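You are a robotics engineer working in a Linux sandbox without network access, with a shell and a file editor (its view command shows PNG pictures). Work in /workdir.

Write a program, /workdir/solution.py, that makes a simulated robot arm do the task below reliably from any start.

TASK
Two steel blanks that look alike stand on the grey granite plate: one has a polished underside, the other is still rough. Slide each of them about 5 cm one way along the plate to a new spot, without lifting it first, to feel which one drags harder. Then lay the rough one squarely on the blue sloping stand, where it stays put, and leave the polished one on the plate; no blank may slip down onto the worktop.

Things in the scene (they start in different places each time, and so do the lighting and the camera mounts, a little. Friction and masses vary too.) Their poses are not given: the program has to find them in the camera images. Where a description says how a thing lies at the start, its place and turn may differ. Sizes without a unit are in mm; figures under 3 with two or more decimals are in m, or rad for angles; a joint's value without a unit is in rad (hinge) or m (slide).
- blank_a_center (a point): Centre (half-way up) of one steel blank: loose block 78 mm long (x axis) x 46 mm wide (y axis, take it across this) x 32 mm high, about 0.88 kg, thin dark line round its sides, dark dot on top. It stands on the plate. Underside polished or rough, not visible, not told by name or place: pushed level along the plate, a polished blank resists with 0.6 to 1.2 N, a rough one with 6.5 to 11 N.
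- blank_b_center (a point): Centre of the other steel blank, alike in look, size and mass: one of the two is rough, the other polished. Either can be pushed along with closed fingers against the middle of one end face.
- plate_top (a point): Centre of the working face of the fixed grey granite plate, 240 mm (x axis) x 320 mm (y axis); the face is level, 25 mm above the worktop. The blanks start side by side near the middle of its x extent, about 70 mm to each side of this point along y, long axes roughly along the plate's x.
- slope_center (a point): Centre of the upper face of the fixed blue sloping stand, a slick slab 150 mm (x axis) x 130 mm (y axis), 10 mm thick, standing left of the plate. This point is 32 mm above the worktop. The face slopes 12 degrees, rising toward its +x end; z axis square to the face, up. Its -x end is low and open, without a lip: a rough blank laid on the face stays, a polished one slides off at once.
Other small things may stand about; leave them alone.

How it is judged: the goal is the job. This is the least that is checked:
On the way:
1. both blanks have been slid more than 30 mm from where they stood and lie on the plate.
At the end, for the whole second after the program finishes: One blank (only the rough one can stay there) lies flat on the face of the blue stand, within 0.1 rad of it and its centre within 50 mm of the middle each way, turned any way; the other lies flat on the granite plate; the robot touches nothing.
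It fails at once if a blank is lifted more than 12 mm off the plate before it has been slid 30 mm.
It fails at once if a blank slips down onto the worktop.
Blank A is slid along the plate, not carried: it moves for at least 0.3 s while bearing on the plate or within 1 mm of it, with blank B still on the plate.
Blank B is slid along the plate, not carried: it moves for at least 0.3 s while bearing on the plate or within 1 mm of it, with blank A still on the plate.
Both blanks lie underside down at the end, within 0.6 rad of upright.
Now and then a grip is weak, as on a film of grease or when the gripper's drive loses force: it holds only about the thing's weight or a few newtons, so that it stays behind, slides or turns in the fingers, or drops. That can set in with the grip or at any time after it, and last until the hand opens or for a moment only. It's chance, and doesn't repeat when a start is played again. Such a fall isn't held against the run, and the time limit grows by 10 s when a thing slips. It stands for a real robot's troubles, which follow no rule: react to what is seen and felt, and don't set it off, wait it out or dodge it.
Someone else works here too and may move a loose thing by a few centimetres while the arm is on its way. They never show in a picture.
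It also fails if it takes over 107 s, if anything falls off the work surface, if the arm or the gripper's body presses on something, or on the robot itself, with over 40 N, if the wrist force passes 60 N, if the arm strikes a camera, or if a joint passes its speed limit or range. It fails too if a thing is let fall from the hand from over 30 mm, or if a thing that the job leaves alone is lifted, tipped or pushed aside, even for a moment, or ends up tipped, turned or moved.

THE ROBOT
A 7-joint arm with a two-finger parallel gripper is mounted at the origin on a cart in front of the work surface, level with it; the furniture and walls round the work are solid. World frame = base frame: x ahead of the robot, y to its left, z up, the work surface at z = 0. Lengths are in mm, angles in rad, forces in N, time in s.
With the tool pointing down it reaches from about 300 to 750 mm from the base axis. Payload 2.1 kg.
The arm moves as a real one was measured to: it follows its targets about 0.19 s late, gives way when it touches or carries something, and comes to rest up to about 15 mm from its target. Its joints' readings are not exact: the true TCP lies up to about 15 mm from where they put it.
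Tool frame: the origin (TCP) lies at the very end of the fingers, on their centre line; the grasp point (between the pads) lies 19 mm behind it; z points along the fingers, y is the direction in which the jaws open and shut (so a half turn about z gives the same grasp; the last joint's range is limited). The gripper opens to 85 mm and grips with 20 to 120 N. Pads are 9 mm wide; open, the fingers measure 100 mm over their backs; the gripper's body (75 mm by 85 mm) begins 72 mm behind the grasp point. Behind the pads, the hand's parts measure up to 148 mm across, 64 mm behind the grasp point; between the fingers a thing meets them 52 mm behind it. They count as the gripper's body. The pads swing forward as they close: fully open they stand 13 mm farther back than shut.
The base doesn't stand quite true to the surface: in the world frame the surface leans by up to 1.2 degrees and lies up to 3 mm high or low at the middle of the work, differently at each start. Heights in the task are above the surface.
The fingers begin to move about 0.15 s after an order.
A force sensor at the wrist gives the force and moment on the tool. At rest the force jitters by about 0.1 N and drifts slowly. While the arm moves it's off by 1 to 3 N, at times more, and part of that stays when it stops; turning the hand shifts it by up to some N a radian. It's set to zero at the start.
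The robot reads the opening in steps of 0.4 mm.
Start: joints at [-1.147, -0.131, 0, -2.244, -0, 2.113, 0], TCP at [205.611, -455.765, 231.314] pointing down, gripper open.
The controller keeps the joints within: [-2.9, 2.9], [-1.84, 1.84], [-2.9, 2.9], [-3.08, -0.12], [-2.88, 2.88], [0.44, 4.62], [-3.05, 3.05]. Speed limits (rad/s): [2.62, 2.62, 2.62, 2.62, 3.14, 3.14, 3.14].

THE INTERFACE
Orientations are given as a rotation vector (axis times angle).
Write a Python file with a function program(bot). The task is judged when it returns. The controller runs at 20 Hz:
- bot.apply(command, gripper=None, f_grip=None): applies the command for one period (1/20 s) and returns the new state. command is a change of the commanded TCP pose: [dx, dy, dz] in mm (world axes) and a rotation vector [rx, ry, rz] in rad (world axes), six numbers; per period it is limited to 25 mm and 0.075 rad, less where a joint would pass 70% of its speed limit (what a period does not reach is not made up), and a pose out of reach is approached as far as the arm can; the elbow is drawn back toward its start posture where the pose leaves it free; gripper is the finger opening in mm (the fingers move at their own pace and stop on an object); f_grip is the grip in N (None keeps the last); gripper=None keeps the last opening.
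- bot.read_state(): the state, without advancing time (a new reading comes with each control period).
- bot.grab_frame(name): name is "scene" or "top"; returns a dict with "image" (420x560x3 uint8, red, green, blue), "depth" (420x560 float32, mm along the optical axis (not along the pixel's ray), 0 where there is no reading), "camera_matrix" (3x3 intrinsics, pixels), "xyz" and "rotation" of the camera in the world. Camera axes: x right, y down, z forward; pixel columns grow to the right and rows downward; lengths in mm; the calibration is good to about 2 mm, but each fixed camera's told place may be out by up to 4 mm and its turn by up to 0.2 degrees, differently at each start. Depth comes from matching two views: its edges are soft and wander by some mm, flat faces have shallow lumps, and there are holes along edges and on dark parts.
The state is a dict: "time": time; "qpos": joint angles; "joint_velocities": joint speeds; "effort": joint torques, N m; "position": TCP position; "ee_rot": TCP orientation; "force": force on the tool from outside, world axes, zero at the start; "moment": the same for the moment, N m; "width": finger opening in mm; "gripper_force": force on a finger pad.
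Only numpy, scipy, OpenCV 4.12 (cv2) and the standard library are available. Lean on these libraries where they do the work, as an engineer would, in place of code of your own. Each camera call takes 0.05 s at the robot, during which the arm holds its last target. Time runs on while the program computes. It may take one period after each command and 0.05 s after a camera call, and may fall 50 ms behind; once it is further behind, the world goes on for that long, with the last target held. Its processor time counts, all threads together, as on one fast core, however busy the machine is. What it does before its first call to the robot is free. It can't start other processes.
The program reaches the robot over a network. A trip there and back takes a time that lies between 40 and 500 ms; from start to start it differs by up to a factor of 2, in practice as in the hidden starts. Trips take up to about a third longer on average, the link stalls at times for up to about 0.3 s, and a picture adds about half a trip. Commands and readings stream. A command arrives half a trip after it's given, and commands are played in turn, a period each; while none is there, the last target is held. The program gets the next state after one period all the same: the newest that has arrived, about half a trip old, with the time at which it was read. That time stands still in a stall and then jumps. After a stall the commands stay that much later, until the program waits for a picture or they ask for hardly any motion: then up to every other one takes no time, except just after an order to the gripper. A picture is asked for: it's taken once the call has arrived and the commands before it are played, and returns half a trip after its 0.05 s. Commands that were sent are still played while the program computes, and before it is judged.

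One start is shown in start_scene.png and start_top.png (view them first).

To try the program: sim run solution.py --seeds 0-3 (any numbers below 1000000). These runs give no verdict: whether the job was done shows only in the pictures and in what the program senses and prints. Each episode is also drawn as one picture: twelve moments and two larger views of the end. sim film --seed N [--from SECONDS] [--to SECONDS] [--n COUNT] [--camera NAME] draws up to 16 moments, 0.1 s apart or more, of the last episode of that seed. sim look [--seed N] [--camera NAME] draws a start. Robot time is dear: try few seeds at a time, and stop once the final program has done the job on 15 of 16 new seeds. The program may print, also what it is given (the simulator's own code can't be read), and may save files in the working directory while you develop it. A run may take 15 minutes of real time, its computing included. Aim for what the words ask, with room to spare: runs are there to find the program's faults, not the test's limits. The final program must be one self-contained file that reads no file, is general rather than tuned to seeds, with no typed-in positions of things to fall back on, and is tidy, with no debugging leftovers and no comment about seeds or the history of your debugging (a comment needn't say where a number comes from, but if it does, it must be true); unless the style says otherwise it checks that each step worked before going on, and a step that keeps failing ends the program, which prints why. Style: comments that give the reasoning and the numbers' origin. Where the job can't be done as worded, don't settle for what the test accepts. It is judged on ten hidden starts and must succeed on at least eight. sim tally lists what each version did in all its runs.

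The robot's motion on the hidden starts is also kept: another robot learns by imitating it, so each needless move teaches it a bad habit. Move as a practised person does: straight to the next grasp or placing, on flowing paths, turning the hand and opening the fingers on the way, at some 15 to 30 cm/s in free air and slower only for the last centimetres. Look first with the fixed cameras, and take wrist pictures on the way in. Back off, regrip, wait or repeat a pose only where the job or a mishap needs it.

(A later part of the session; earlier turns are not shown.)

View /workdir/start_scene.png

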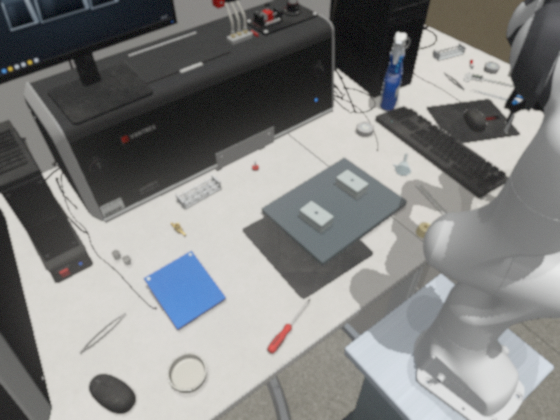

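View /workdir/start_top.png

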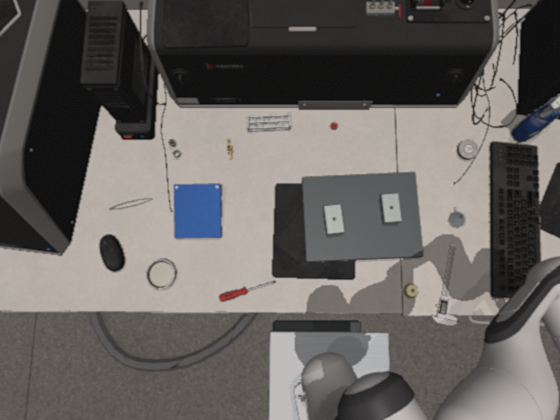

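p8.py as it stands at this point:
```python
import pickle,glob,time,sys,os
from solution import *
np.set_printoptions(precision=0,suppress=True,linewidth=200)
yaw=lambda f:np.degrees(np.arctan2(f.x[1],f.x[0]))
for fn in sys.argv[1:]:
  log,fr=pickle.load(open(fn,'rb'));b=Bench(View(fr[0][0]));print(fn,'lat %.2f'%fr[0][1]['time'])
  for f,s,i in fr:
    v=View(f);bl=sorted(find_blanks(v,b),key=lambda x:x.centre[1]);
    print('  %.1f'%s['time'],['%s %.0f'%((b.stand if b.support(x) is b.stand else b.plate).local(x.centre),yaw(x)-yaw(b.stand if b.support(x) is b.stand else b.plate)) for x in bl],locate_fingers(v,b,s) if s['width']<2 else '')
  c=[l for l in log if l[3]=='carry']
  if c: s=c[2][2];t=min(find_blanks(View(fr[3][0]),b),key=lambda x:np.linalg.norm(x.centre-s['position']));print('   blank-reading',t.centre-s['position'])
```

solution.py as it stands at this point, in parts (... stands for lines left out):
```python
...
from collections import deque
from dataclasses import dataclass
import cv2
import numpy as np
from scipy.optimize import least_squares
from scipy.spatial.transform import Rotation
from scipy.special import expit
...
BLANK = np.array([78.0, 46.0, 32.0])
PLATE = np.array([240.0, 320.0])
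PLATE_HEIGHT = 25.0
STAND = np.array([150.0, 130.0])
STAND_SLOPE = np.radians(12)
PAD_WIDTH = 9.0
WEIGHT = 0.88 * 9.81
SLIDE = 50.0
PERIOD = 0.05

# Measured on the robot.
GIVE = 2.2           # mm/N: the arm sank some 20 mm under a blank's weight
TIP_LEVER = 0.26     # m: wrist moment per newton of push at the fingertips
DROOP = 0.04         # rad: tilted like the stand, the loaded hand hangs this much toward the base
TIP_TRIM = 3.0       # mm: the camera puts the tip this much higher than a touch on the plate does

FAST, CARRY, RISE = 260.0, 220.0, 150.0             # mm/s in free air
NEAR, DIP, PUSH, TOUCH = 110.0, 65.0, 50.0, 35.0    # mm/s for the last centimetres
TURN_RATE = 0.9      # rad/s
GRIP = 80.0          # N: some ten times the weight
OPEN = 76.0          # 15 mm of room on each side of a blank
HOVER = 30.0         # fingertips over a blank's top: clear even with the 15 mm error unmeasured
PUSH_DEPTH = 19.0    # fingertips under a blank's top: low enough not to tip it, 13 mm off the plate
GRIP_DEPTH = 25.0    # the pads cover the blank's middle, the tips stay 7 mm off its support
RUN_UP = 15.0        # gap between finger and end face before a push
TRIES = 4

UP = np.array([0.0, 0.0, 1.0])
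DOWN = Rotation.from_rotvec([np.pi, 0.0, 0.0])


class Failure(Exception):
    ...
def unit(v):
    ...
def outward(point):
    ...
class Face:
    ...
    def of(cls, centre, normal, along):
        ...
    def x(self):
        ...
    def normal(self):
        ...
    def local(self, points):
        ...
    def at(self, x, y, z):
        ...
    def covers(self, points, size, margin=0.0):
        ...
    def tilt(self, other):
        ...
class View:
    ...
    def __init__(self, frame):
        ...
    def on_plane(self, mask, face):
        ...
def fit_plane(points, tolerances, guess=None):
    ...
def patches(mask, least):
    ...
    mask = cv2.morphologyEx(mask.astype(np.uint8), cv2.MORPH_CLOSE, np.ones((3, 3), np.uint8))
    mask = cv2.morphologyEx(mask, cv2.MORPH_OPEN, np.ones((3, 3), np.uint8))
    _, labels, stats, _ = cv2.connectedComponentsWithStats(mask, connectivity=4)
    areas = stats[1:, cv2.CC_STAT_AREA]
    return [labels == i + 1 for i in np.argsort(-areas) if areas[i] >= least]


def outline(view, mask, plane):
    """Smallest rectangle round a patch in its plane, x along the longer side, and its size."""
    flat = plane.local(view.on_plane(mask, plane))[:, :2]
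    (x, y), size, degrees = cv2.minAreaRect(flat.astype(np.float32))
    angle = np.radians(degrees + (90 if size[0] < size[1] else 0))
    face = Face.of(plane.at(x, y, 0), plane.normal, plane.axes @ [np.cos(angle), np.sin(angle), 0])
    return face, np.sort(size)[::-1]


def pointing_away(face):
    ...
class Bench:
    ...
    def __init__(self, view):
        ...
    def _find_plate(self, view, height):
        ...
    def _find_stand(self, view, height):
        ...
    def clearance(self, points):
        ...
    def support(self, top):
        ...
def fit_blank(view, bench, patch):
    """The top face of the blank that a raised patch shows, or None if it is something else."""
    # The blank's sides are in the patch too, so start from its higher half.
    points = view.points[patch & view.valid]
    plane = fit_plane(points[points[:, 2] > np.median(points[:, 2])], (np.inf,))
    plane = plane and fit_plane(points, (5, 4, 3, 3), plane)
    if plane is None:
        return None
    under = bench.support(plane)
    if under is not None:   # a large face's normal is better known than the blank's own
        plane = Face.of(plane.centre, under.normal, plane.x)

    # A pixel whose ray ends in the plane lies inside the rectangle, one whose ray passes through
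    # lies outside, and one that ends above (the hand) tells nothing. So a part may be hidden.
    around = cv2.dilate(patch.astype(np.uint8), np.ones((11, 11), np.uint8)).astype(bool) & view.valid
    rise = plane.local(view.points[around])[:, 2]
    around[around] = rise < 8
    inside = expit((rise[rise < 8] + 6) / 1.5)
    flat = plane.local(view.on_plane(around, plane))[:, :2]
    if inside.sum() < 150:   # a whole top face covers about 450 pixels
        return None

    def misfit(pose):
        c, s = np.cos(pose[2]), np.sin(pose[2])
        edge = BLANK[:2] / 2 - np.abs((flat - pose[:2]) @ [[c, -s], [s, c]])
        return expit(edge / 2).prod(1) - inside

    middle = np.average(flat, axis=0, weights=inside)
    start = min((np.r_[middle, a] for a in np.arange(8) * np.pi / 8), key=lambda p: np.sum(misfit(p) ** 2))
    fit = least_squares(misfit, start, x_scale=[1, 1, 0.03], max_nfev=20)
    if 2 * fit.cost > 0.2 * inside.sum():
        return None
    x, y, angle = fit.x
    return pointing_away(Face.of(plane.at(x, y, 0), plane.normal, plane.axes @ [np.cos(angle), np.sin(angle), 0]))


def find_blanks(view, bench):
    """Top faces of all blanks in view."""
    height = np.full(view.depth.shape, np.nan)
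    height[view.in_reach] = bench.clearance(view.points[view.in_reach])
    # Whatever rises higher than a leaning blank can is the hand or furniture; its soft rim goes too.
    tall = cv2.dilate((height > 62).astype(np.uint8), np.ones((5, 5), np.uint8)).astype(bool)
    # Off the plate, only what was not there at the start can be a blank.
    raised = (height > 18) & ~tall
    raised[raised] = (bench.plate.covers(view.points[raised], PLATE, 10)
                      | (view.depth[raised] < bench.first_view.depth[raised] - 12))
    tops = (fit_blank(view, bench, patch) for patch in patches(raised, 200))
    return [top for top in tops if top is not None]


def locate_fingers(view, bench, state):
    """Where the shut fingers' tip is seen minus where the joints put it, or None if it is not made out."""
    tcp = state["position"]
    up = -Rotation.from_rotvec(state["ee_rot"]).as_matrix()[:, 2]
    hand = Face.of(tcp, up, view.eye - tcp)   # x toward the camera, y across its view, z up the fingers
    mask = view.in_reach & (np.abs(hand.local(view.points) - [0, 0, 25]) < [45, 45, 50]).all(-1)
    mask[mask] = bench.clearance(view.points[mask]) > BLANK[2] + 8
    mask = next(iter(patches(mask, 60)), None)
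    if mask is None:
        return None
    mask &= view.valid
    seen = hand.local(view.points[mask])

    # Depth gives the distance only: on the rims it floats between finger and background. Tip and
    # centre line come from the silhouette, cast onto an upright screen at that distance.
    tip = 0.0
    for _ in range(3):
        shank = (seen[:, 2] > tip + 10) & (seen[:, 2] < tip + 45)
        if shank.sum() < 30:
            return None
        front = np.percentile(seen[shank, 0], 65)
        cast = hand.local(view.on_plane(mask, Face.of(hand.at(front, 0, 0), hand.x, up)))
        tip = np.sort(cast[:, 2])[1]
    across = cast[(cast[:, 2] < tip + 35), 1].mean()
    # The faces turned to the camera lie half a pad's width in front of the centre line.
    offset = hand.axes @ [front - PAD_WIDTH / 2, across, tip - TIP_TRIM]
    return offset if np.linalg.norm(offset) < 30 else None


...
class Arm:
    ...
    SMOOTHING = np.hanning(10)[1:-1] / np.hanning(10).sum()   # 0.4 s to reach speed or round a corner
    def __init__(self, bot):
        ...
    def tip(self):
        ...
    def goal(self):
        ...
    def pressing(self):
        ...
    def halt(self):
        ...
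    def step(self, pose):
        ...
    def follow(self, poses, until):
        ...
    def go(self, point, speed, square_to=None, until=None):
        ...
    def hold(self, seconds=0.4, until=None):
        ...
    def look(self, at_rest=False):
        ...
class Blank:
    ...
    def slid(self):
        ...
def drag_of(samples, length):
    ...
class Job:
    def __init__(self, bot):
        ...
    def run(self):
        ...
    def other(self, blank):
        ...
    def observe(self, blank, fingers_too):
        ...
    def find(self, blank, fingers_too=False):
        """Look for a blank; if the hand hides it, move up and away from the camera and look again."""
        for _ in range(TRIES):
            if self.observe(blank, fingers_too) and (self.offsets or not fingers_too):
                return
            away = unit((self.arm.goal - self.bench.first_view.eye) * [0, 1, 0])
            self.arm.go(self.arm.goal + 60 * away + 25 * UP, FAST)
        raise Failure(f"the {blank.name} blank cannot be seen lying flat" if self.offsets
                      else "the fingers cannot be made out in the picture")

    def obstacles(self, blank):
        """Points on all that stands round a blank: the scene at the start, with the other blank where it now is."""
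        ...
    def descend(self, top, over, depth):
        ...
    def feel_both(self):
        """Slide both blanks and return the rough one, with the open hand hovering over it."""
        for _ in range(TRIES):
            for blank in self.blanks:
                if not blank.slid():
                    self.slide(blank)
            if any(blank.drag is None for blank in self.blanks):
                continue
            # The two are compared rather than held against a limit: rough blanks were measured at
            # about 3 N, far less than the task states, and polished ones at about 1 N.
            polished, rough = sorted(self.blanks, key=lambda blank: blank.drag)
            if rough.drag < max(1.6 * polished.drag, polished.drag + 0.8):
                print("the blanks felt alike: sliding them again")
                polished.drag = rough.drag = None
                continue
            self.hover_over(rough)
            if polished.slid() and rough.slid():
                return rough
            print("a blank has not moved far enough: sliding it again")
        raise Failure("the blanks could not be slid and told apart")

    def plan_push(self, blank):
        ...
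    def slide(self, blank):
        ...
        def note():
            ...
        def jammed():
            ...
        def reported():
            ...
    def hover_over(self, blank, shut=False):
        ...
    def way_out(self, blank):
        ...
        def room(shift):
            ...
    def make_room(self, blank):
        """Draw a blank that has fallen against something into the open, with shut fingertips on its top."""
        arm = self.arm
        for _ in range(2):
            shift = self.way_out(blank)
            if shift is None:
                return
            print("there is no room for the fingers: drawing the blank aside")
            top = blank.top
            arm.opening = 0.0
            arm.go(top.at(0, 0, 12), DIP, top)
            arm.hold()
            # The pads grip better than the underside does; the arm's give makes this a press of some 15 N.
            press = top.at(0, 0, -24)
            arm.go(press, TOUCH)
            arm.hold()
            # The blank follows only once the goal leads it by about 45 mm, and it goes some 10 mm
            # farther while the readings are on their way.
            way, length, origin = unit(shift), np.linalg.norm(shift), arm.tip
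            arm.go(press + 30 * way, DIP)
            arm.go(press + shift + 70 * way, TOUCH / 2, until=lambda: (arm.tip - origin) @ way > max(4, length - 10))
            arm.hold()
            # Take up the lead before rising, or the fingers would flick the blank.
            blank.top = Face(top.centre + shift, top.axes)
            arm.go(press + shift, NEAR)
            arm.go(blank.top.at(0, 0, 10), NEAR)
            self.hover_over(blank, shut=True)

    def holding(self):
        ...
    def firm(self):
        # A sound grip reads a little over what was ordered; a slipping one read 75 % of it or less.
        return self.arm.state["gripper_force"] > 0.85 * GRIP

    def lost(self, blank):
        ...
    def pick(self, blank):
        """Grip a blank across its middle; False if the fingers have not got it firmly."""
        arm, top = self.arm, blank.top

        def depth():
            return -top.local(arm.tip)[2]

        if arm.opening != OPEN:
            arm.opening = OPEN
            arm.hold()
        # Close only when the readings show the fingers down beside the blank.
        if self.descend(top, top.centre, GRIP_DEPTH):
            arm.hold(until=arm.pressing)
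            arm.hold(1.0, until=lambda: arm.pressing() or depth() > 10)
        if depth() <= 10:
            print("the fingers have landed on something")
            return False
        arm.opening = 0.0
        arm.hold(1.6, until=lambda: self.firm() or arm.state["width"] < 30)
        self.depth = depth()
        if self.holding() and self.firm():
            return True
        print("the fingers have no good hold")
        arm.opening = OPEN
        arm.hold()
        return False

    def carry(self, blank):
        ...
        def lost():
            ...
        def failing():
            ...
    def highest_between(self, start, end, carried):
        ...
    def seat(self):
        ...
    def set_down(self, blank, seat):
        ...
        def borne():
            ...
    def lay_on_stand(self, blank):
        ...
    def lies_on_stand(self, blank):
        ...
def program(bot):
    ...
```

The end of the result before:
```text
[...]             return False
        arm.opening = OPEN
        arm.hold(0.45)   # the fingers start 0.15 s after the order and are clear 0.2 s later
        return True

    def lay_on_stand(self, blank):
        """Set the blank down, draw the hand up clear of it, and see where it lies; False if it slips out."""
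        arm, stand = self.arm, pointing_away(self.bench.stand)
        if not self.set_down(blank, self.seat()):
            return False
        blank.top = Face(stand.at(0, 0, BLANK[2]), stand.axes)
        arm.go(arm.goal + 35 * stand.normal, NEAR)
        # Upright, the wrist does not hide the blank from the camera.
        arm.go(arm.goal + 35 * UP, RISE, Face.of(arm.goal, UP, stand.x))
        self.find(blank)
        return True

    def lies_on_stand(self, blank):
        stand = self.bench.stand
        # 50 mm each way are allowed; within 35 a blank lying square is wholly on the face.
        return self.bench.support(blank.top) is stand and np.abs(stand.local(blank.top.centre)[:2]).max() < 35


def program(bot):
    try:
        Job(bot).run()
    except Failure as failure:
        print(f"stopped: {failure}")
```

```bash
cd /workdir; cat > p11.py <<'E'
import pickle,sys,solution
from solution import *
log,fr=pickle.load(open('data/r54182.pkl','rb'));b=Bench(View(fr[0][0]))
def proj(f,p):
    q=(np.array(p)-f['xyz'])@Rotation.from_rotvec(f['rotation']).as_matrix();q=q@f['camera_matrix'].T;return q[...,:2]/q[...,2:]
ims=[]
import inspect
src=inspect.getsource(locate_fingers).replace('return offset if','print(front,across,tip,offset,mask.sum(),shank.sum());return offset if').replace('        if shank.sum()','        print(tip,shank.sum(),mask.sum())\n        if shank.sum()')
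exec(src)
for f,s,i in fr[1:4]:
    v=View(f);print(locate_fingers(v,b,s),b.plate.local(s['position']))
    u,w=proj(f,s['position']+[-5,15,8]);a,c=int(u)-25,int(w)-32;sl=np.s_[c:c+50,a:a+50]
    z=cv2.applyColorMap(np.clip(b.plate.local(v.points)[...,2]*1.7+20,0,255).astype(np.uint8),cv2.COLORMAP_TURBO);z[~v.valid]=0
    ims.append(np.vstack([cv2.resize(im[sl],None,fx=8,fy=8,interpolation=cv2.INTER_NEAREST) for im in (f['image'][...,::-1],z)]))
cv2.imwrite('t.png',np.hstack(ims))
E
python3 p11.py
```

View /workdir/t.png

```text
None [ -67.62284375 -120.05783496   62.63695651]
0.0 48 73
11.747574272187299 44 73
13.022115071483215 44 73
19.712997717612918 -6.22080325974777 13.072413273330477 [-3.56060152 16.16912267  9.87262836] 73 44
[-3.56060152 16.16912267  9.87262836] [ -70.142794   -184.87023525   86.80622412]
0.0 54 106
8.90055939738875 51 106
11.044793010932148 52 106
19.306130387845073 -3.5011480205945738 11.31373869769773 [-6.99425347 13.36439201  8.54817116] 106 52
[-6.99425347 13.36439201  8.54817116] [-60.73699006   4.59451433  50.05704981]
```

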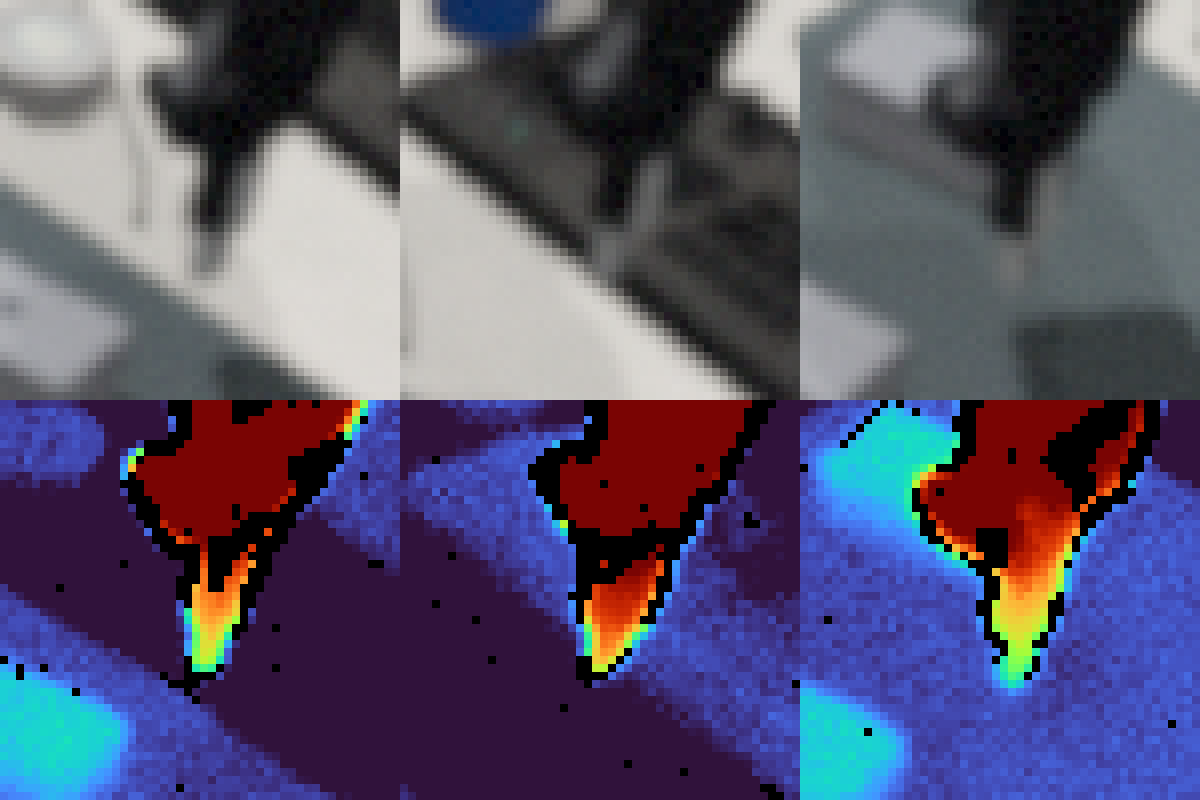

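```bash
cd /workdir; cp solution.py old.py; python3 - <<'E'
s=open('solution.py').read()
def rep(a,b):
    global s
    assert s.count(a)==1,a
    s=s.replace(a,b)
rep('''    mask = next(iter(patches(mask, 60)), None)
    if mask is None:
        return None
    mask &= view.valid
''','''    # Seen edge-on, the fingers cover only some 50 pixels. Finding the patch blunts their tip, so
    # it only serves to pick out the pixels near it.
    found = patches(mask, 25)
    if not found:
        return None
    mask &= grown(np.any(found, axis=0), 2)
''')
rep('shank.sum() < 30','shank.sum() < 15')
rep('''def outline(''','''def grown(mask, pixels):
    return cv2.dilate(mask.astype(np.uint8), np.ones((2 * pixels + 1,) * 2, np.uint8)).astype(bool)


def outline(''')
rep('cv2.dilate(patch.astype(np.uint8), np.ones((11, 11), np.uint8)).astype(bool)','grown(patch, 5)')
rep('cv2.dilate((height > 62).astype(np.uint8), np.ones((5, 5), np.uint8)).astype(bool)','grown(height > 62, 2)')
open('solution.py','w').write(s)
E
cat > touch.py <<'E'

def _program(bot):
    j=Job(bot);a=j.arm;a.opening=0.
    for b in j.blanks:
        a.go(b.top.at(-58,-45,HOVER),FAST,b.top);j.observe(b,True)
    a.go(b.top.at(-62,-10,-20),NEAR);f=a.state['force'][2]
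    a.go(b.top.at(-62,-10,-70),20,until=lambda:a.state['force'][2]>f+4)
    print('true z offset',-j.bench.plate.local(a.state['position'])[2],[o.round(1) for _,o in j.offsets])
E
rm data/r*; cat solution.py devtail.py touch.py > devt.py; sim run devt.py --seeds 42-47 | grep -E 'true|data'; python3 - <<'E'
import pickle,glob,old,solution as S,numpy as np
for fn in sorted(glob.glob('data/r*')):
    log,fr=pickle.load(open(fn,'rb'));b=S.Bench(S.View(fr[0][0]))
    print(fn,round(-b.plate.local(log[-1][2]['position'])[2],1),[[None if (o:=m.locate_fingers(S.View(f),b,s)) is None else round(float(o[2]),1) for f,s,_ in fr[1:]] for m in (old,S)])
E
```

```text
    true z offset 0.8299424159237551 [array([-3. , 15.7,  8.5]), array([-5.4, 10. ,  5.1])]
    data/r54182.pkl
    true z offset -2.564210847727063 [array([-2.2, 18.2,  1.2]), array([-6.8, 16.9,  2.5])]
    data/r54789.pkl
    true z offset -0.6366187229283474 [array([-2.7, 16.2,  8.2]), array([-2.3, 14.2,  4.3])]
    data/r56426.pkl
    true z offset -2.3801467333625337 [array([-9.1, 18.1,  4.5]), array([-8.4, 13.8, -1.4])]
    data/r52930.pkl
    true z offset -4.40996271715693 [array([-8.5, 11.6, -0.3]), array([-11.1,   8.9,  -2.8])]
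    data/r54801.pkl
    true z offset -2.2623856747435074 [array([-4.5,  9.9,  5. ]), array([-3.5,  7. , -3.3])]
    data/r53539.pkl
data/r52930.pkl -2.4 [[5.2, -1.4], [4.5, -1.4]]
data/r53539.pkl -2.3 [[5.6, 1.5], [5.0, -3.3]]
data/r54182.pkl 0.8 [[9.3, 5.2], [8.5, 5.1]]
data/r54789.pkl -2.6 [[1.2, 2.5], [1.2, 2.5]]
data/r54801.pkl -4.4 [[-0.2, -2.2], [-0.3, -2.8]]
data/r56426.pkl -0.6 [[9.0, 6.4], [8.2, 4.3]]
```

```bash
cd /workdir; python3 - <<'E'
s=open('solution.py').read()
def rep(a,b):
    global s
    assert s.count(a)==1,a
    s=s.replace(a,b)
rep('TIP_TRIM = 3.0 ','TIP_TRIM = 7.0 ')
rep('''PUSH_DEPTH = 19.0    # fingertips under a blank's top: low enough not to tip it, 13 mm off the plate
GRIP_DEPTH = 25.0    # the pads cover the blank's middle, the tips stay 7 mm off its support
''','''PUSH_DEPTH = 21.0    # fingertips under a blank's top: low enough not to tip it, 11 mm off the plate
GRIP_DEPTH = 28.0    # the pads, drawn back a little at this opening, cover its middle and clear the plate
''')
rep('top.at(0, 0, -24)','top.at(0, 0, -28)')
rep('''        # Close only when the readings show the fingers down beside the blank.
''','''        # Close only when the readings show the fingers down beside the blank. Open, they stand
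        # some 10 mm short of the TCP, so that is what the depth reads if they land on its top.
''')
rep('depth() > 10)','depth() > 15)')
rep('depth() <= 10:','depth() <= 15:')
rep('''"""Look for a blank; if the hand hides it, move up and away from the camera and look again."""''','''"""Look for a blank; if the hand hides it, move up and away from the camera and look again."""''')
rep('''        for _ in range(TRIES):
            if self.observe(blank, fingers_too) and (self.offsets or not fingers_too):
                return
            away = unit((self.arm.goal - self.bench.first_view.eye) * [0, 1, 0])
            self.arm.go(self.arm.goal + 60 * away + 25 * UP, FAST)
''','''        away = unit((self.arm.goal - self.bench.first_view.eye) * [0, 1, 0])
        for attempt in range(TRIES):
            if attempt:
                self.arm.go(self.arm.goal + 50 * away + 30 * UP, FAST)
            if self.observe(blank, fingers_too) and (self.offsets or not fingers_too):
                return
''')
open('solution.py','w').write(s)
E
cat > weak.py <<'E'

_f=Job.firm;_c=[0]
def firm(self):
    if self.depth is not None and _c[0]<15:
        _c[0]+=1
        if _c[0]==15: return False
    return _f(self)
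Job.firm=firm
E
mk(){ sed "s/\[105,135,165,185,240,290\]\[.*%6\]/$1/" drop.py | cat solution.py devtail.py - > devdrop$1.py; }
rm data/r*; mk 185; cat solution.py devtail.py weak.py > devw.py; (sim run devw.py --seeds 43-43; sim run devdrop185.py --seeds 12-12) | grep -v drawn; python3 p8.py data/r*; sed -n 325,505p solution.py
```

```text
seed 43: ran (29.69 s, 0.18 s of it while the program computed)
  peaks (forces smoothed over 0.04 s; joint_speed as a share of its limit): {'wrist_N': 13.12, 'joint_speed': 0.39}
  printed:
    right blank: drags 1.0 N
    left blank: drags 3.7 N
    the grip is weak: putting the blank back
    the rough blank is not in place: taking it again
    done: the left blank is the rough one; it lies (4, -17) mm from the stand's middle
    data/r54789.pkl
1 run
seed 12: ran (46.7 s, 0.53 s of it while the program computed)
  peaks (forces smoothed over 0.04 s; joint_speed as a share of its limit): {'wrist_N': 24.7, 'joint_speed': 0.41}
  printed:
    drop at 185
    right blank: drags 0.9 N
    left blank: drags 3.0 N
    the blank has slipped from the fingers
    the rough blank is not in place: taking it again
    the blank has slipped from the fingers
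    the rough blank is not in place: taking it again
    there is no room for the fingers: drawing the blank aside
    there is no room for the fingers: drawing the blank aside
    done: the left blank is the rough one; it lies (8, -6) mm from the stand's middle
    data/r55082.pkl
1 run
data/r54789.pkl lat 0.35
  0.3 ['[ -8. -70.  32.] -7', '[ 4. 64. 33.] 8'] 
  3.2 ['[ -7. -69.  33.] -6', '[ 4. 64. 32.] 7'] [-4. 18. -1.]
  7.7 ['[ 4. 64. 33.] 7'] [-4. 16. -3.]
  12.1 ['[ 47. -78.  31.] -6', '[55. 70. 33.] 10'] 
  19.8 ['[ 48. -77.  30.] -6', '[51. 74. 33.] 12'] 
  28.1 ['[ 48. -77.  31.] -6', '[  4. -17.  32.] -2'] 
   blank-reading [-3. 15. 23.]
data/r55082.pkl lat 0.33
  0.3 ['[ 16. -61.  31.] -9', '[-7. 65. 30.] 1'] 
  3.8 ['[ 16. -61.  32.] -10', '[-7. 65. 31.] 2'] [-11.   3.  -3.]
  8.5 ['[-7. 65. 31.] 1'] [-11.   4.  -1.]
  12.7 ['[ 71. -67.  32.] -13', '[49. 72. 31.] 0'] 
  17.1 ['[ 71. -66.  33.] -12', '[49. 72. 31.] 0'] 
  22.4 ['[ 72. -67.  32.] -9', '[-43. 244.   6.] 16'] 
  30.3 ['[ 72. -66.  32.] -12', '[-11. 222.   7.] 13'] [-9.  2. -8.]
  37.6 ['[ 71. -67.  32.] -11', '[ 30. 224.   6.] 16'] [-9.  1. -3.]
  45.2 ['[ 71. -66.  32.] -9', '[ 8. -6. 31.] 3'] 
   blank-reading [-8.  5. 23.]
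        self.recent.append(pose)
        smooth = self.SMOOTHING @ np.array(self.recent)
        turn = Rotation.from_rotvec(smooth[3:]) * Rotation.from_rotvec(self.sent[3:]).inv()
        command = np.r_[smooth[:3] - self.sent[:3], turn.as_rotvec()]
        self.state = self.bot.apply(command, gripper=self.opening, f_grip=GRIP)
        self.sent = smooth

    def follow(self, poses, until):
        for pose in poses:
            self.step(pose)
            if until is not None and until():
                self.halt()
                return True
        return False

    def go(self, point, speed, square_to=None, until=None):
        """Send the fingertips to a point, turning the hand square to a face on the way.

        Stops early, and then returns True, once until() holds.
        """
        start = self.recent[-1]
        turn = start[3:] if square_to is None else Rotation.from_matrix(square_to.axes).as_rotvec()
        end = np.r_[point - self.offset, turn]
        seconds = max(np.linalg.norm(end[:3] - start[:3]) / speed, np.linalg.norm(end[3:] - start[3:]) / TURN_RATE)
        return self.follow(np.linspace(start, end, max(1, round(seconds / PERIOD)) + 1)[1:], until)

    def hold(self, seconds=0.4, until=None):
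        """Keep the goal; by default just long enough for the filter to play out."""
        return self.follow([self.recent[-1]] * round(seconds / PERIOD), until)

    def look(self, at_rest=False):
        # The reading that comes with a picture is newer than it. To compare the two, the arm
        # must have made up its lag of 0.19 s and stopped swinging.
        self.hold(0.75 if at_rest else 0.4)
        view = View(self.bot.grab_frame("scene"))
        self.state = self.bot.read_state()
        return view


# ---------------------------------------------------------------- the job

@dataclass
class Blank:
    name: str
    top: Face              # as last seen, or where a push should have left it
    origins: list          # where it stood at the start and before its last slide
    drag: float = None     # N, from that slide

    def slid(self):
        # 30 mm are asked; the rest is for the camera's error.
        far = all(np.linalg.norm(self.top.centre - origin) > 36 for origin in self.origins)
        return self.drag is not None and far


def drag_of(samples, length):
    """Push while sliding less that just before contact, or None if nothing was pushed."""
    travel, height, pushes = samples[:, 0], samples[:, 1], samples[:, 2:]
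    before = pushes[(travel < -7) & (height < 5)]
    sliding = pushes[(travel > 8) & (travel < length - 8) & (height < 0)]
    if len(before) == 0 or len(sliding) < 3:
        return None
    # The middle one of the three sensors counts, so that no single one can mislead.
    drag = np.median(np.median(sliding, axis=0) - np.median(before, axis=0))
    return drag if drag > 0.25 else None   # a polished blank takes at least 0.6 N


class Job:
    def __init__(self, bot):
        view = View(bot.grab_frame("scene"))
        self.arm = Arm(bot)
        self.bench = Bench(view)
        tops = [top for top in find_blanks(view, self.bench) if self.bench.support(top) is self.bench.plate]
        if len(tops) != 2:
            raise Failure(f"{len(tops)} blanks seen on the plate instead of two")
        tops.sort(key=lambda top: top.centre[1])   # the hand comes from the right
        self.blanks = [Blank(name, top, [top.centre]) for name, top in zip(("right", "left"), tops)]
        self.offsets = []    # (place, offset of the fingers) from each picture of them
        self.depth = None    # fingertips under the top of the blank they hold

    def run(self):
        rough = self.feel_both()
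        for _ in range(TRIES + 2):
            self.make_room(rough)
            if not (self.pick(rough) and self.carry(rough) and self.lay_on_stand(rough)):
                self.hover_over(rough)
            if self.lies_on_stand(rough):
                break
            print("the rough blank is not in place: taking it again")
            if np.linalg.norm((rough.top.centre - self.arm.goal)[:2]) > 60:
                self.hover_over(rough)
        else:
            raise Failure("the rough blank could not be laid on the stand")
        polished = self.other(rough)
        if self.bench.support(polished.top) is not self.bench.plate:
            raise Failure("the polished blank no longer lies flat on the plate")
        x, y, _ = self.bench.stand.local(rough.top.centre)
        print(f"done: the {rough.name} blank is the rough one; it lies ({x:.0f}, {y:.0f}) mm from the stand's middle")

    # ------------------------------------------------------------ keeping track

    def other(self, blank):
        return self.blanks[blank is self.blanks[0]]

    def observe(self, blank, fingers_too):
        """Take a picture and update both blanks from it; True if this one was seen."""
        view = self.arm.look(at_rest=fingers_too)
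        if fingers_too:
            offset = locate_fingers(view, self.bench, self.arm.state)
            if offset is not None:
                # The joints' error changes by some 10 mm from plate to stand: average only nearby ones.
                here = self.arm.state["position"]
                self.offsets.append((here, offset))
                self.arm.offset = np.mean([o for at, o in self.offsets if np.linalg.norm(at - here) < 180], axis=0)
        tops = find_blanks(view, self.bench)
        # The other blank can at most have been nudged; this one may have fallen anywhere.
        for each, reach in ((self.other(blank), 75), (blank, np.inf)):
            distances = [np.linalg.norm(top.centre - each.top.centre) for top in tops]
            seen = bool(tops) and min(distances) < reach
            if seen:
                each.top = tops.pop(np.argmin(distances))
        return seen

    def find(self, blank, fingers_too=False):
        """Look for a blank; if the hand hides it, move up and away from the camera and look again."""
        away = unit((self.arm.goal - self.bench.first_view.eye) * [0, 1, 0])
        for attempt in range(TRIES):
            if attempt:
                self.arm.go(self.arm.goal + 50 * away + 30 * UP, FAST)
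            if self.observe(blank, fingers_too) and (self.offsets or not fingers_too):
                return
        raise Failure(f"the {blank.name} blank cannot be seen lying flat" if self.offsets
                      else "the fingers cannot be made out in the picture")

    def obstacles(self, blank):
        """Points on all that stands round a blank: the scene at the start, with the other blank where it now is."""
        view, plate = self.bench.first_view, self.bench.plate
        points = view.points[view.in_reach]
        points = points[~plate.covers(points, PLATE) | (plate.local(points)[:, 2] < 5)]
        grid = np.mgrid[-1:1:9j, -1:1:7j, 0:0:1j].reshape(3, -1).T * BLANK / 2
        other = self.other(blank).top
        return np.vstack([points, other.centre + grid @ other.axes.T])

    def descend(self, top, over, depth):
        """Bring the fingertips down past a point level with a blank's top; False if they land on something."""
        arm = self.arm
        arm.go(over + 12 * top.normal, NEAR, top)
        return not arm.go(over - depth * top.normal, DIP, until=arm.pressing)

    # ------------------------------------------------------------ sliding

    def feel_both(self):
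        """Slide both blanks and return the rough one, with the open hand hovering over it."""
        for _ in range(TRIES):
            for blank in self.blanks:
                if not blank.slid():
                    self.slide(blank)
            if any(blank.drag is None for blank in self.blanks):
                continue
            # The two are compared rather than held against a limit: rough blanks were measured at
            # about 3 N, far less than the task states, and polished ones at about 1 N.
            polished, rough = sorted(self.blanks, key=lambda blank: blank.drag)
            if rough.drag < max(1.6 * polished.drag, polished.drag + 0.8):
                print("the blanks felt alike: sliding them again")
                polished.drag = rough.drag = None
                continue
            self.hover_over(rough)
            if polished.slid() and rough.slid():
                return rough
            print("a blank has not moved far enough: sliding it again")
        raise Failure("the blanks could not be slid and told apart")

    def plan_push(self, blank):
        """Direction and length: 50 mm away from the robot, unless there is no room for that."""
        top = blank.top
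        for length in SLIDE + np.arange(0, 70, 10):
            for sense in (1, -1):
                # It must end well on the plate, well over 30 mm from its first place, and clear of the other.
                end = top.at(sense * length, 0, 0)
                if (self.bench.plate.covers(end, PLATE, -32)
                        and np.linalg.norm(end - blank.origins[0]) > 43
                        and np.linalg.norm(end - self.other(blank).top.centre) > 70):
```

```bash
cd /workdir; sed -i 's/"""Push while sliding less that just before contact, or None/"""Force while sliding minus the force just before contact, or None/' solution.py; sim run solution.py --seeds 100-115 | grep -v -e drawn -e printed; python3 - <<'E'
import cv2,glob,os,numpy as np
ims=[]
for s in range(100,116):
    f=max(glob.glob('pics/film_*_%d.png'%s),key=os.path.getmtime);im=cv2.imread(f)[675:,600:][90:360,90:480].copy()
    cv2.putText(im,str(s),(5,20),0,.7,(0,255,255),2);ims.append(cv2.resize(im,None,fx=1.2,fy=1.2))
cv2.imwrite('t.png',np.vstack([np.hstack(ims[i:i+4]) for i in range(0,16,4)]))
E
```

View /workdir/t.png

```text
seed 100: ran (24.22 s)
  peaks (forces smoothed over 0.04 s; joint_speed as a share of its limit): {'wrist_N': 10.97, 'joint_speed': 0.44}
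    right blank: drags 3.9 N
    left blank: drags 0.9 N
    done: the right blank is the rough one; it lies (-2, -9) mm from the stand's middle
seed 101: ran (22.68 s, 0.05 s of it while the program computed)
  peaks (forces smoothed over 0.04 s; joint_speed as a share of its limit): {'wrist_N': 11.06, 'joint_speed': 0.32}
    right blank: drags 0.9 N
    left blank: drags 3.3 N
    done: the left blank is the rough one; it lies (3, -16) mm from the stand's middle
seed 102: ran (21.75 s, 0.06 s of it while the program computed)
  peaks (forces smoothed over 0.04 s; joint_speed as a share of its limit): {'wrist_N': 11.88, 'joint_speed': 0.47}
    right blank: drags 0.9 N
    left blank: drags 3.7 N
    done: the left blank is the rough one; it lies (-3, -12) mm from the stand's middle
seed 103: ran (24.52 s, 0.05 s of it while the program computed)
  peaks (forces smoothed over 0.04 s; joint_speed as a share of its limit): {'wrist_N': 11.19, 'joint_speed': 0.36}
    right blank: drags 3.9 N
    left blank: drags 1.0 N
    done: the right blank is the rough one; it lies (5, -14) mm from the stand's middle
seed 104: ran (22.27 s)
  peaks (forces smoothed over 0.04 s; joint_speed as a share of its limit): {'wrist_N': 11.93, 'joint_speed': 0.4}
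    right blank: drags 3.8 N
    left blank: drags 1.0 N
    done: the right blank is the rough one; it lies (-0, -12) mm from the stand's middle
seed 105: ran (21.52 s)
  peaks (forces smoothed over 0.04 s; joint_speed as a share of its limit): {'wrist_N': 14.19, 'joint_speed': 0.38}
    right blank: drags 1.0 N
    left blank: drags 3.8 N
    done: the left blank is the rough one; it lies (2, -13) mm from the stand's middle
seed 106: ran (23.0 s, 0.05 s of it while the program computed)
  peaks (forces smoothed over 0.04 s; joint_speed as a share of its limit): {'wrist_N': 17.02, 'joint_speed': 0.42}
    right blank: drags 3.4 N
    left blank: drags 1.0 N
    done: the right blank is the rough one; it lies (-1, -16) mm from the stand's middle
seed 107: ran (22.81 s, 0.05 s of it while the program computed)
  peaks (forces smoothed over 0.04 s; joint_speed as a share of its limit): {'wrist_N': 9.93, 'joint_speed': 0.34}
    right blank: drags 1.0 N
    left blank: drags 3.4 N
    done: the left blank is the rough one; it lies (7, -12) mm from the stand's middle
seed 108: ran (22.28 s)
  peaks (forces smoothed over 0.04 s; joint_speed as a share of its limit): {'wrist_N': 12.91, 'joint_speed': 0.34}
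    right blank: drags 1.0 N
    left blank: drags 4.0 N
    done: the left blank is the rough one; it lies (6, -16) mm from the stand's middle
seed 109: ran (21.81 s)
  peaks (forces smoothed over 0.04 s; joint_speed as a share of its limit): {'wrist_N': 10.84, 'joint_speed': 0.43}
    right blank: drags 3.5 N
    left blank: drags 0.9 N
    done: the right blank is the rough one; it lies (-1, -9) mm from the stand's middle
seed 110: ran (22.7 s, 0.05 s of it while the program computed)
  peaks (forces smoothed over 0.04 s; joint_speed as a share of its limit): {'wrist_N': 12.64, 'joint_speed': 0.34}
    right blank: drags 3.6 N
    left blank: drags 1.0 N
    done: the right blank is the rough one; it lies (2, -10) mm from the stand's middle
seed 111: ran (22.39 s, 0.06 s of it while the program computed)
  peaks (forces smoothed over 0.04 s; joint_speed as a share of its limit): {'wrist_N': 12.06, 'joint_speed': 0.37}
    right blank: drags 2.8 N
    left blank: drags 0.8 N
    done: the right blank is the rough one; it lies (-1, -14) mm from the stand's middle
seed 112: ran (22.32 s, 0.05 s of it while the program computed)
  peaks (forces smoothed over 0.04 s; joint_speed as a share of its limit): {'wrist_N': 11.94, 'joint_speed': 0.38}
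    right blank: drags 4.2 N
    left blank: drags 1.1 N
    done: the right blank is the rough one; it lies (-2, -13) mm from the stand's middle
seed 113: ran (21.4 s)
  peaks (forces smoothed over 0.04 s; joint_speed as a share of its limit): {'wrist_N': 10.3, 'joint_speed': 0.44}
    right blank: drags 1.1 N
    left blank: drags 3.7 N
    done: the left blank is the rough one; it lies (-4, -10) mm from the stand's middle
seed 114: ran (22.95 s, 0.06 s of it while the program computed)
  peaks (forces smoothed over 0.04 s; joint_speed as a share of its limit): {'wrist_N': 11.28, 'joint_speed': 0.42}
    right blank: drags 3.7 N
    left blank: drags 0.9 N
    done: the right blank is the rough one; it lies (-2, -11) mm from the stand's middle
seed 115: ran (26.92 s)
  peaks (forces smoothed over 0.04 s; joint_speed as a share of its limit): {'wrist_N': 11.56, 'joint_speed': 0.33}
    right blank: drags 1.1 N
    left blank: drags 3.7 N
    the blank has slipped from the fingers
    the rough blank is not in place: taking it again
    done: the left blank is the rough one; it lies (-1, -13) mm from the stand's middle
16 run
```

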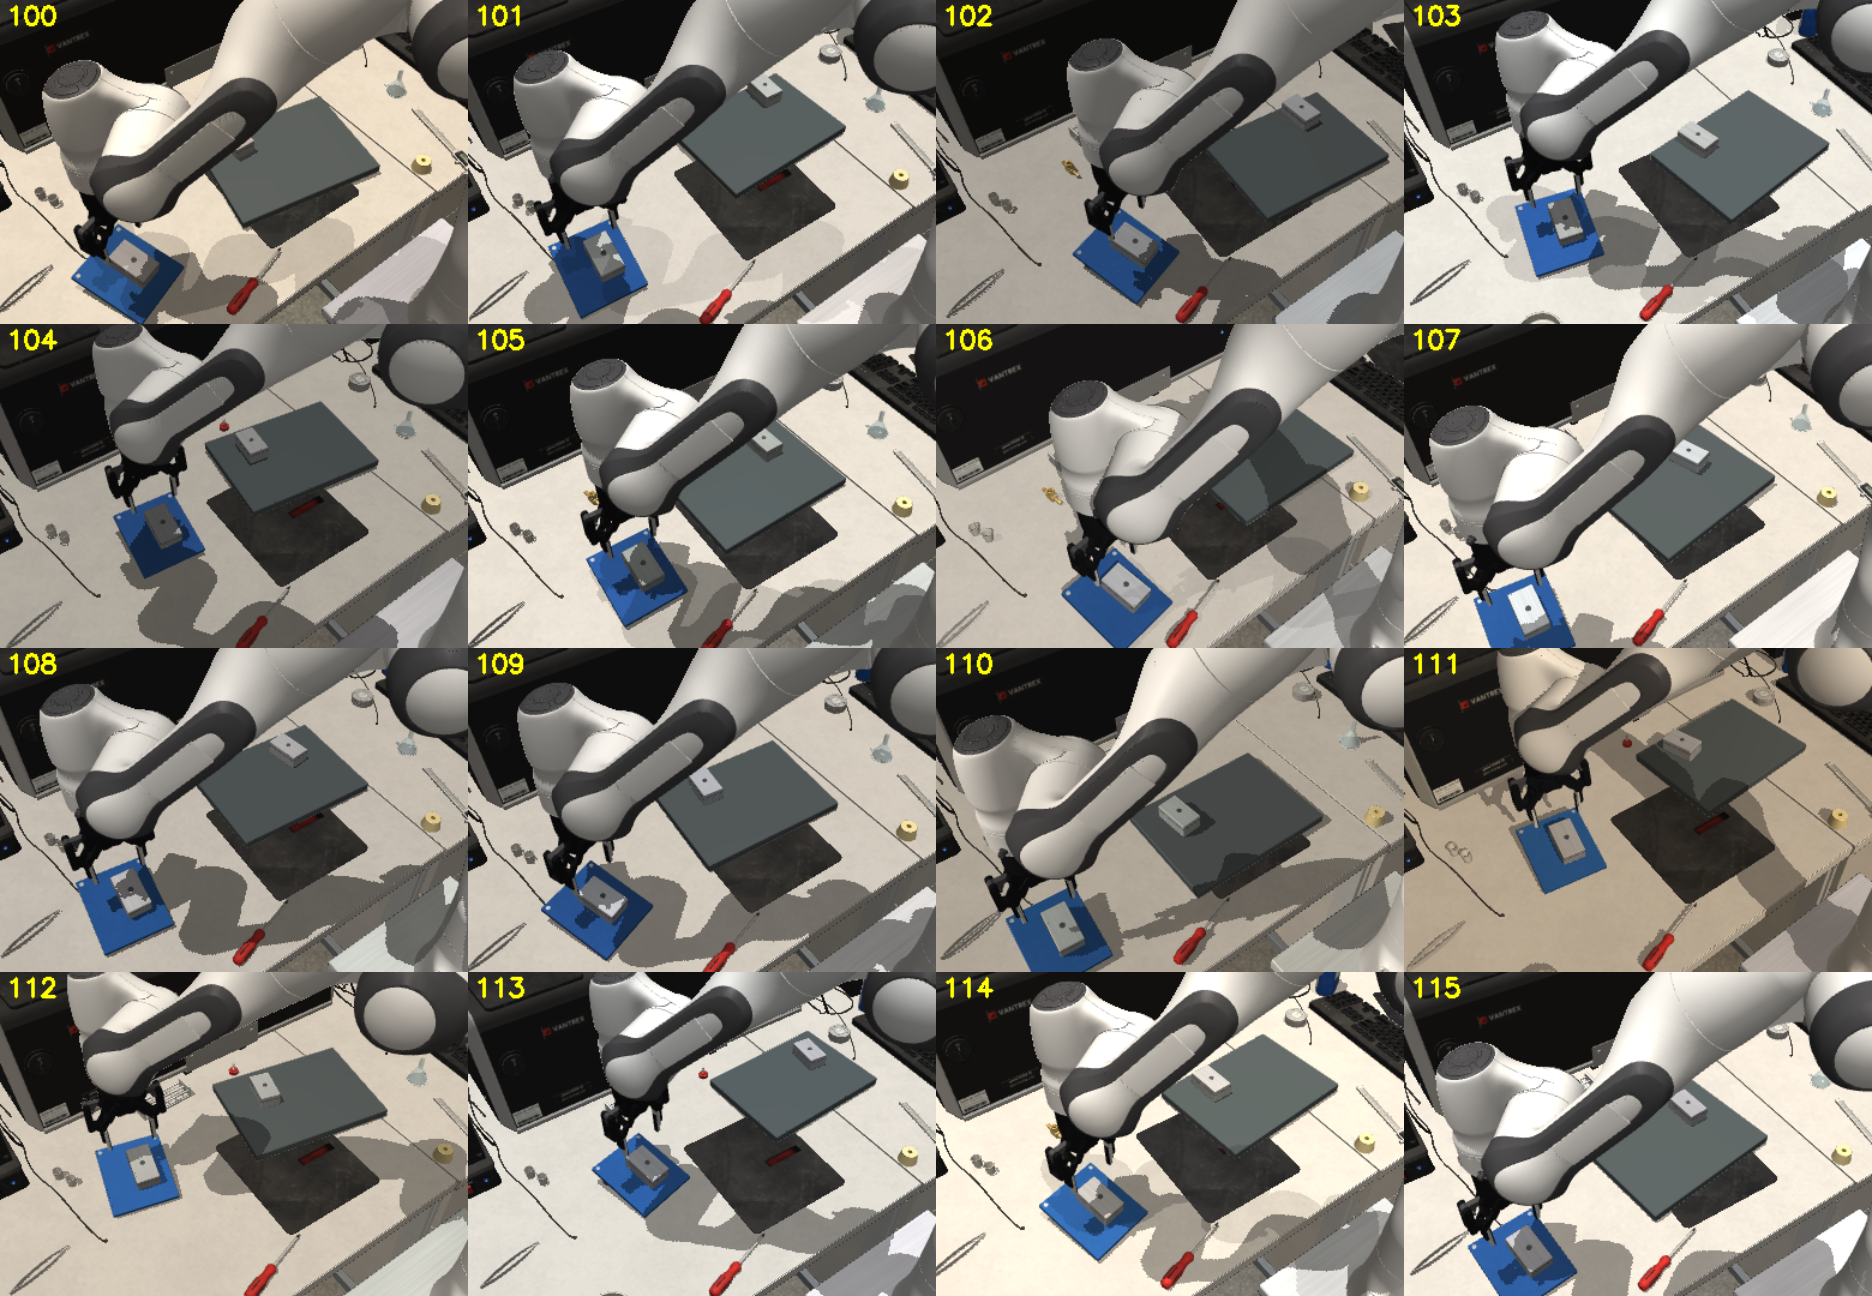

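```bash
cd /workdir; sim film --seed 106 --from 15 --to 20 --n 8; python3 - <<'E'
import pickle,glob
from solution import *
for fn in sorted(glob.glob('data/g*'))[:4]:
    v=View(pickle.load(open(fn,'rb'))['scene0']);b=Bench(v)
    print([int((t.covers(v.on_plane(v.in_reach,t),BLANK)).sum()) for t in find_blanks(v,b)])
E
```

```text
picture: /workdir/pics/part_2_106.png
[320, 381]
[349, 324]
[329, 308]
[354, 303]
```

View /workdir/pics/part_2_106.png

```bash
cd /workdir; cp solution.py /tmp/tested.py
sed -i 's/a whole top face covers about 450 pixels/a whole top face covers 300 to 400 pixels/; s/a slipping one read 75 % of it or less\./a slipping one often far less./' solution.py
python3 -c "
import ast;print('same code:',ast.dump(ast.parse(open('solution.py').read()))==ast.dump(ast.parse(open('/tmp/tested.py').read())))"; diff /tmp/tested.py solution.py
mkdir -p /tmp/devfiles; for f in *.py a.png b.png s.png t.png data; do [ $f = solution.py ] || mv $f /tmp/devfiles/; done; rm -rf __pycache__; ls; sim tally | tail -8
```

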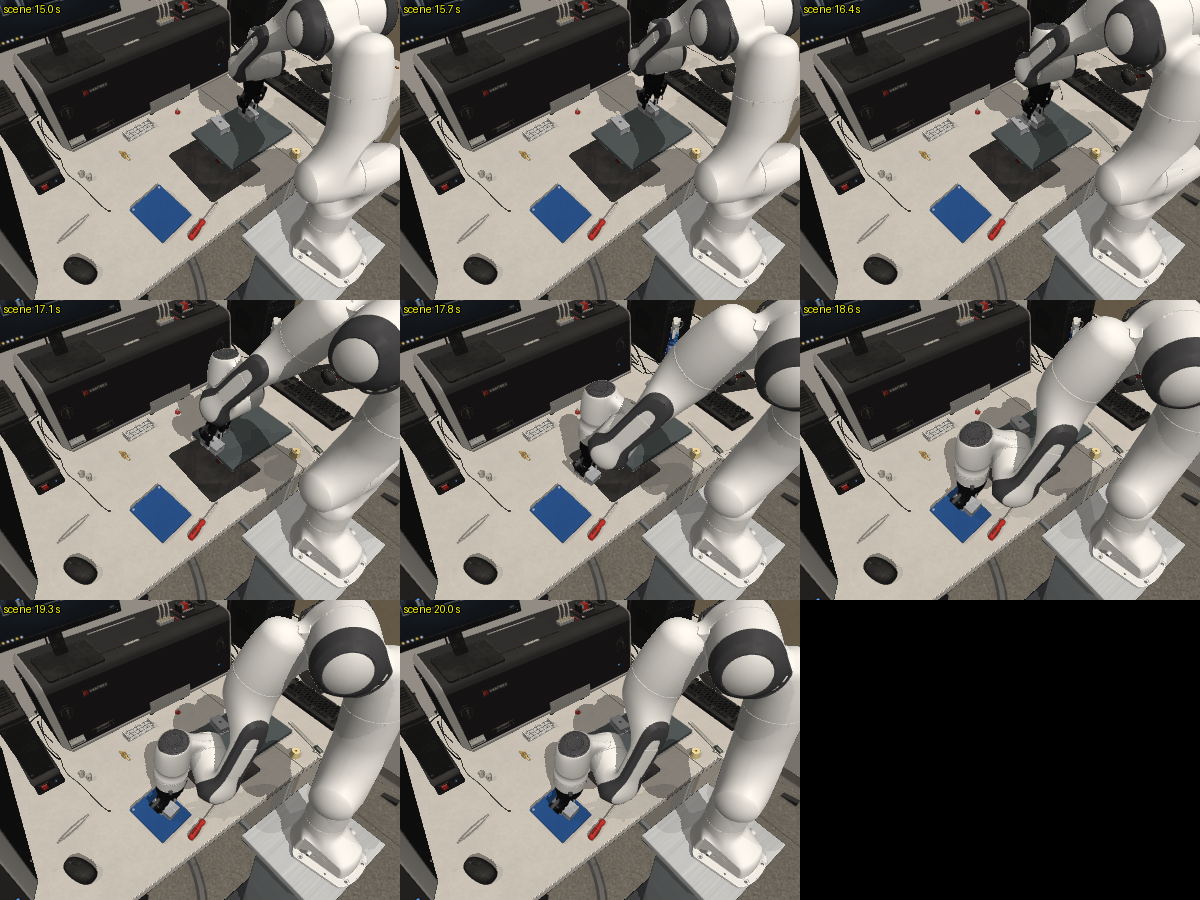

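```text
same code: True
225c225
<     if inside.sum() < 150:   # a whole top face covers about 450 pixels
---
>     if inside.sum() < 150:   # a whole top face covers 300 to 400 pixels
632c632
<         # A sound grip reads a little over what was ordered; a slipping one read 75 % of it or less.
---
>         # A sound grip reads a little over what was ordered; a slipping one often far less.
pics
solution.py
start_scene.png
start_top.png
version 12, dev.py: 12 runs, on seeds 20-31; peak wrist force 13 N, highest fall 0 mm, largest shift of a thing to be left alone 0 mm
version 13, devn.py: 2 runs, on seeds 40-41; peak wrist force 14 N, highest fall 0 mm, largest shift of a thing to be left alone 0 mm
version 14, deva.py: 1 runs, on seeds 42; peak wrist force 11 N, highest fall 0 mm, largest shift of a thing to be left alone 0 mm
version 15, devt.py: 6 runs, on seeds 42-47; peak wrist force 13 N, highest fall 0 mm, largest shift of a thing to be left alone 0 mm
version 16, devw.py: 1 runs, on seeds 43; peak wrist force 13 N, highest fall 0 mm, largest shift of a thing to be left alone 0 mm
version 17, devdrop185.py: 1 runs, on seeds 12; peak wrist force 25 N, highest fall 54 mm, largest shift of a thing to be left alone 0 mm
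version 18, solution.py: 16 runs, on seeds 100-115; peak wrist force 17 N, highest fall 0 mm, largest shift of a thing to be left alone 0 mm
The program as it stands hasn't run.
```

```bash
cd /workdir; sim run solution.py --seeds 116-116; sim tally | tail -2
```

```text
seed 116: ran (20.67 s)
  peaks (forces smoothed over 0.04 s; joint_speed as a share of its limit): {'wrist_N': 10.97, 'joint_speed': 0.45}
  printed:
    right blank: drags 0.8 N
    left blank: drags 2.8 N
    done: the left blank is the rough one; it lies (-2, -7) mm from the stand's middle
seed 116 drawn, picture: /workdir/pics/film_73_116.png
1 run
version 18, solution.py: 16 runs, on seeds 100-115; peak wrist force 17 N, highest fall 0 mm, largest shift of a thing to be left alone 0 mm
version 19, solution.py as it stands: 1 runs, on seeds 116; peak wrist force 11 N, highest fall 0 mm, largest shift of a thing to be left alone 0 mm
```

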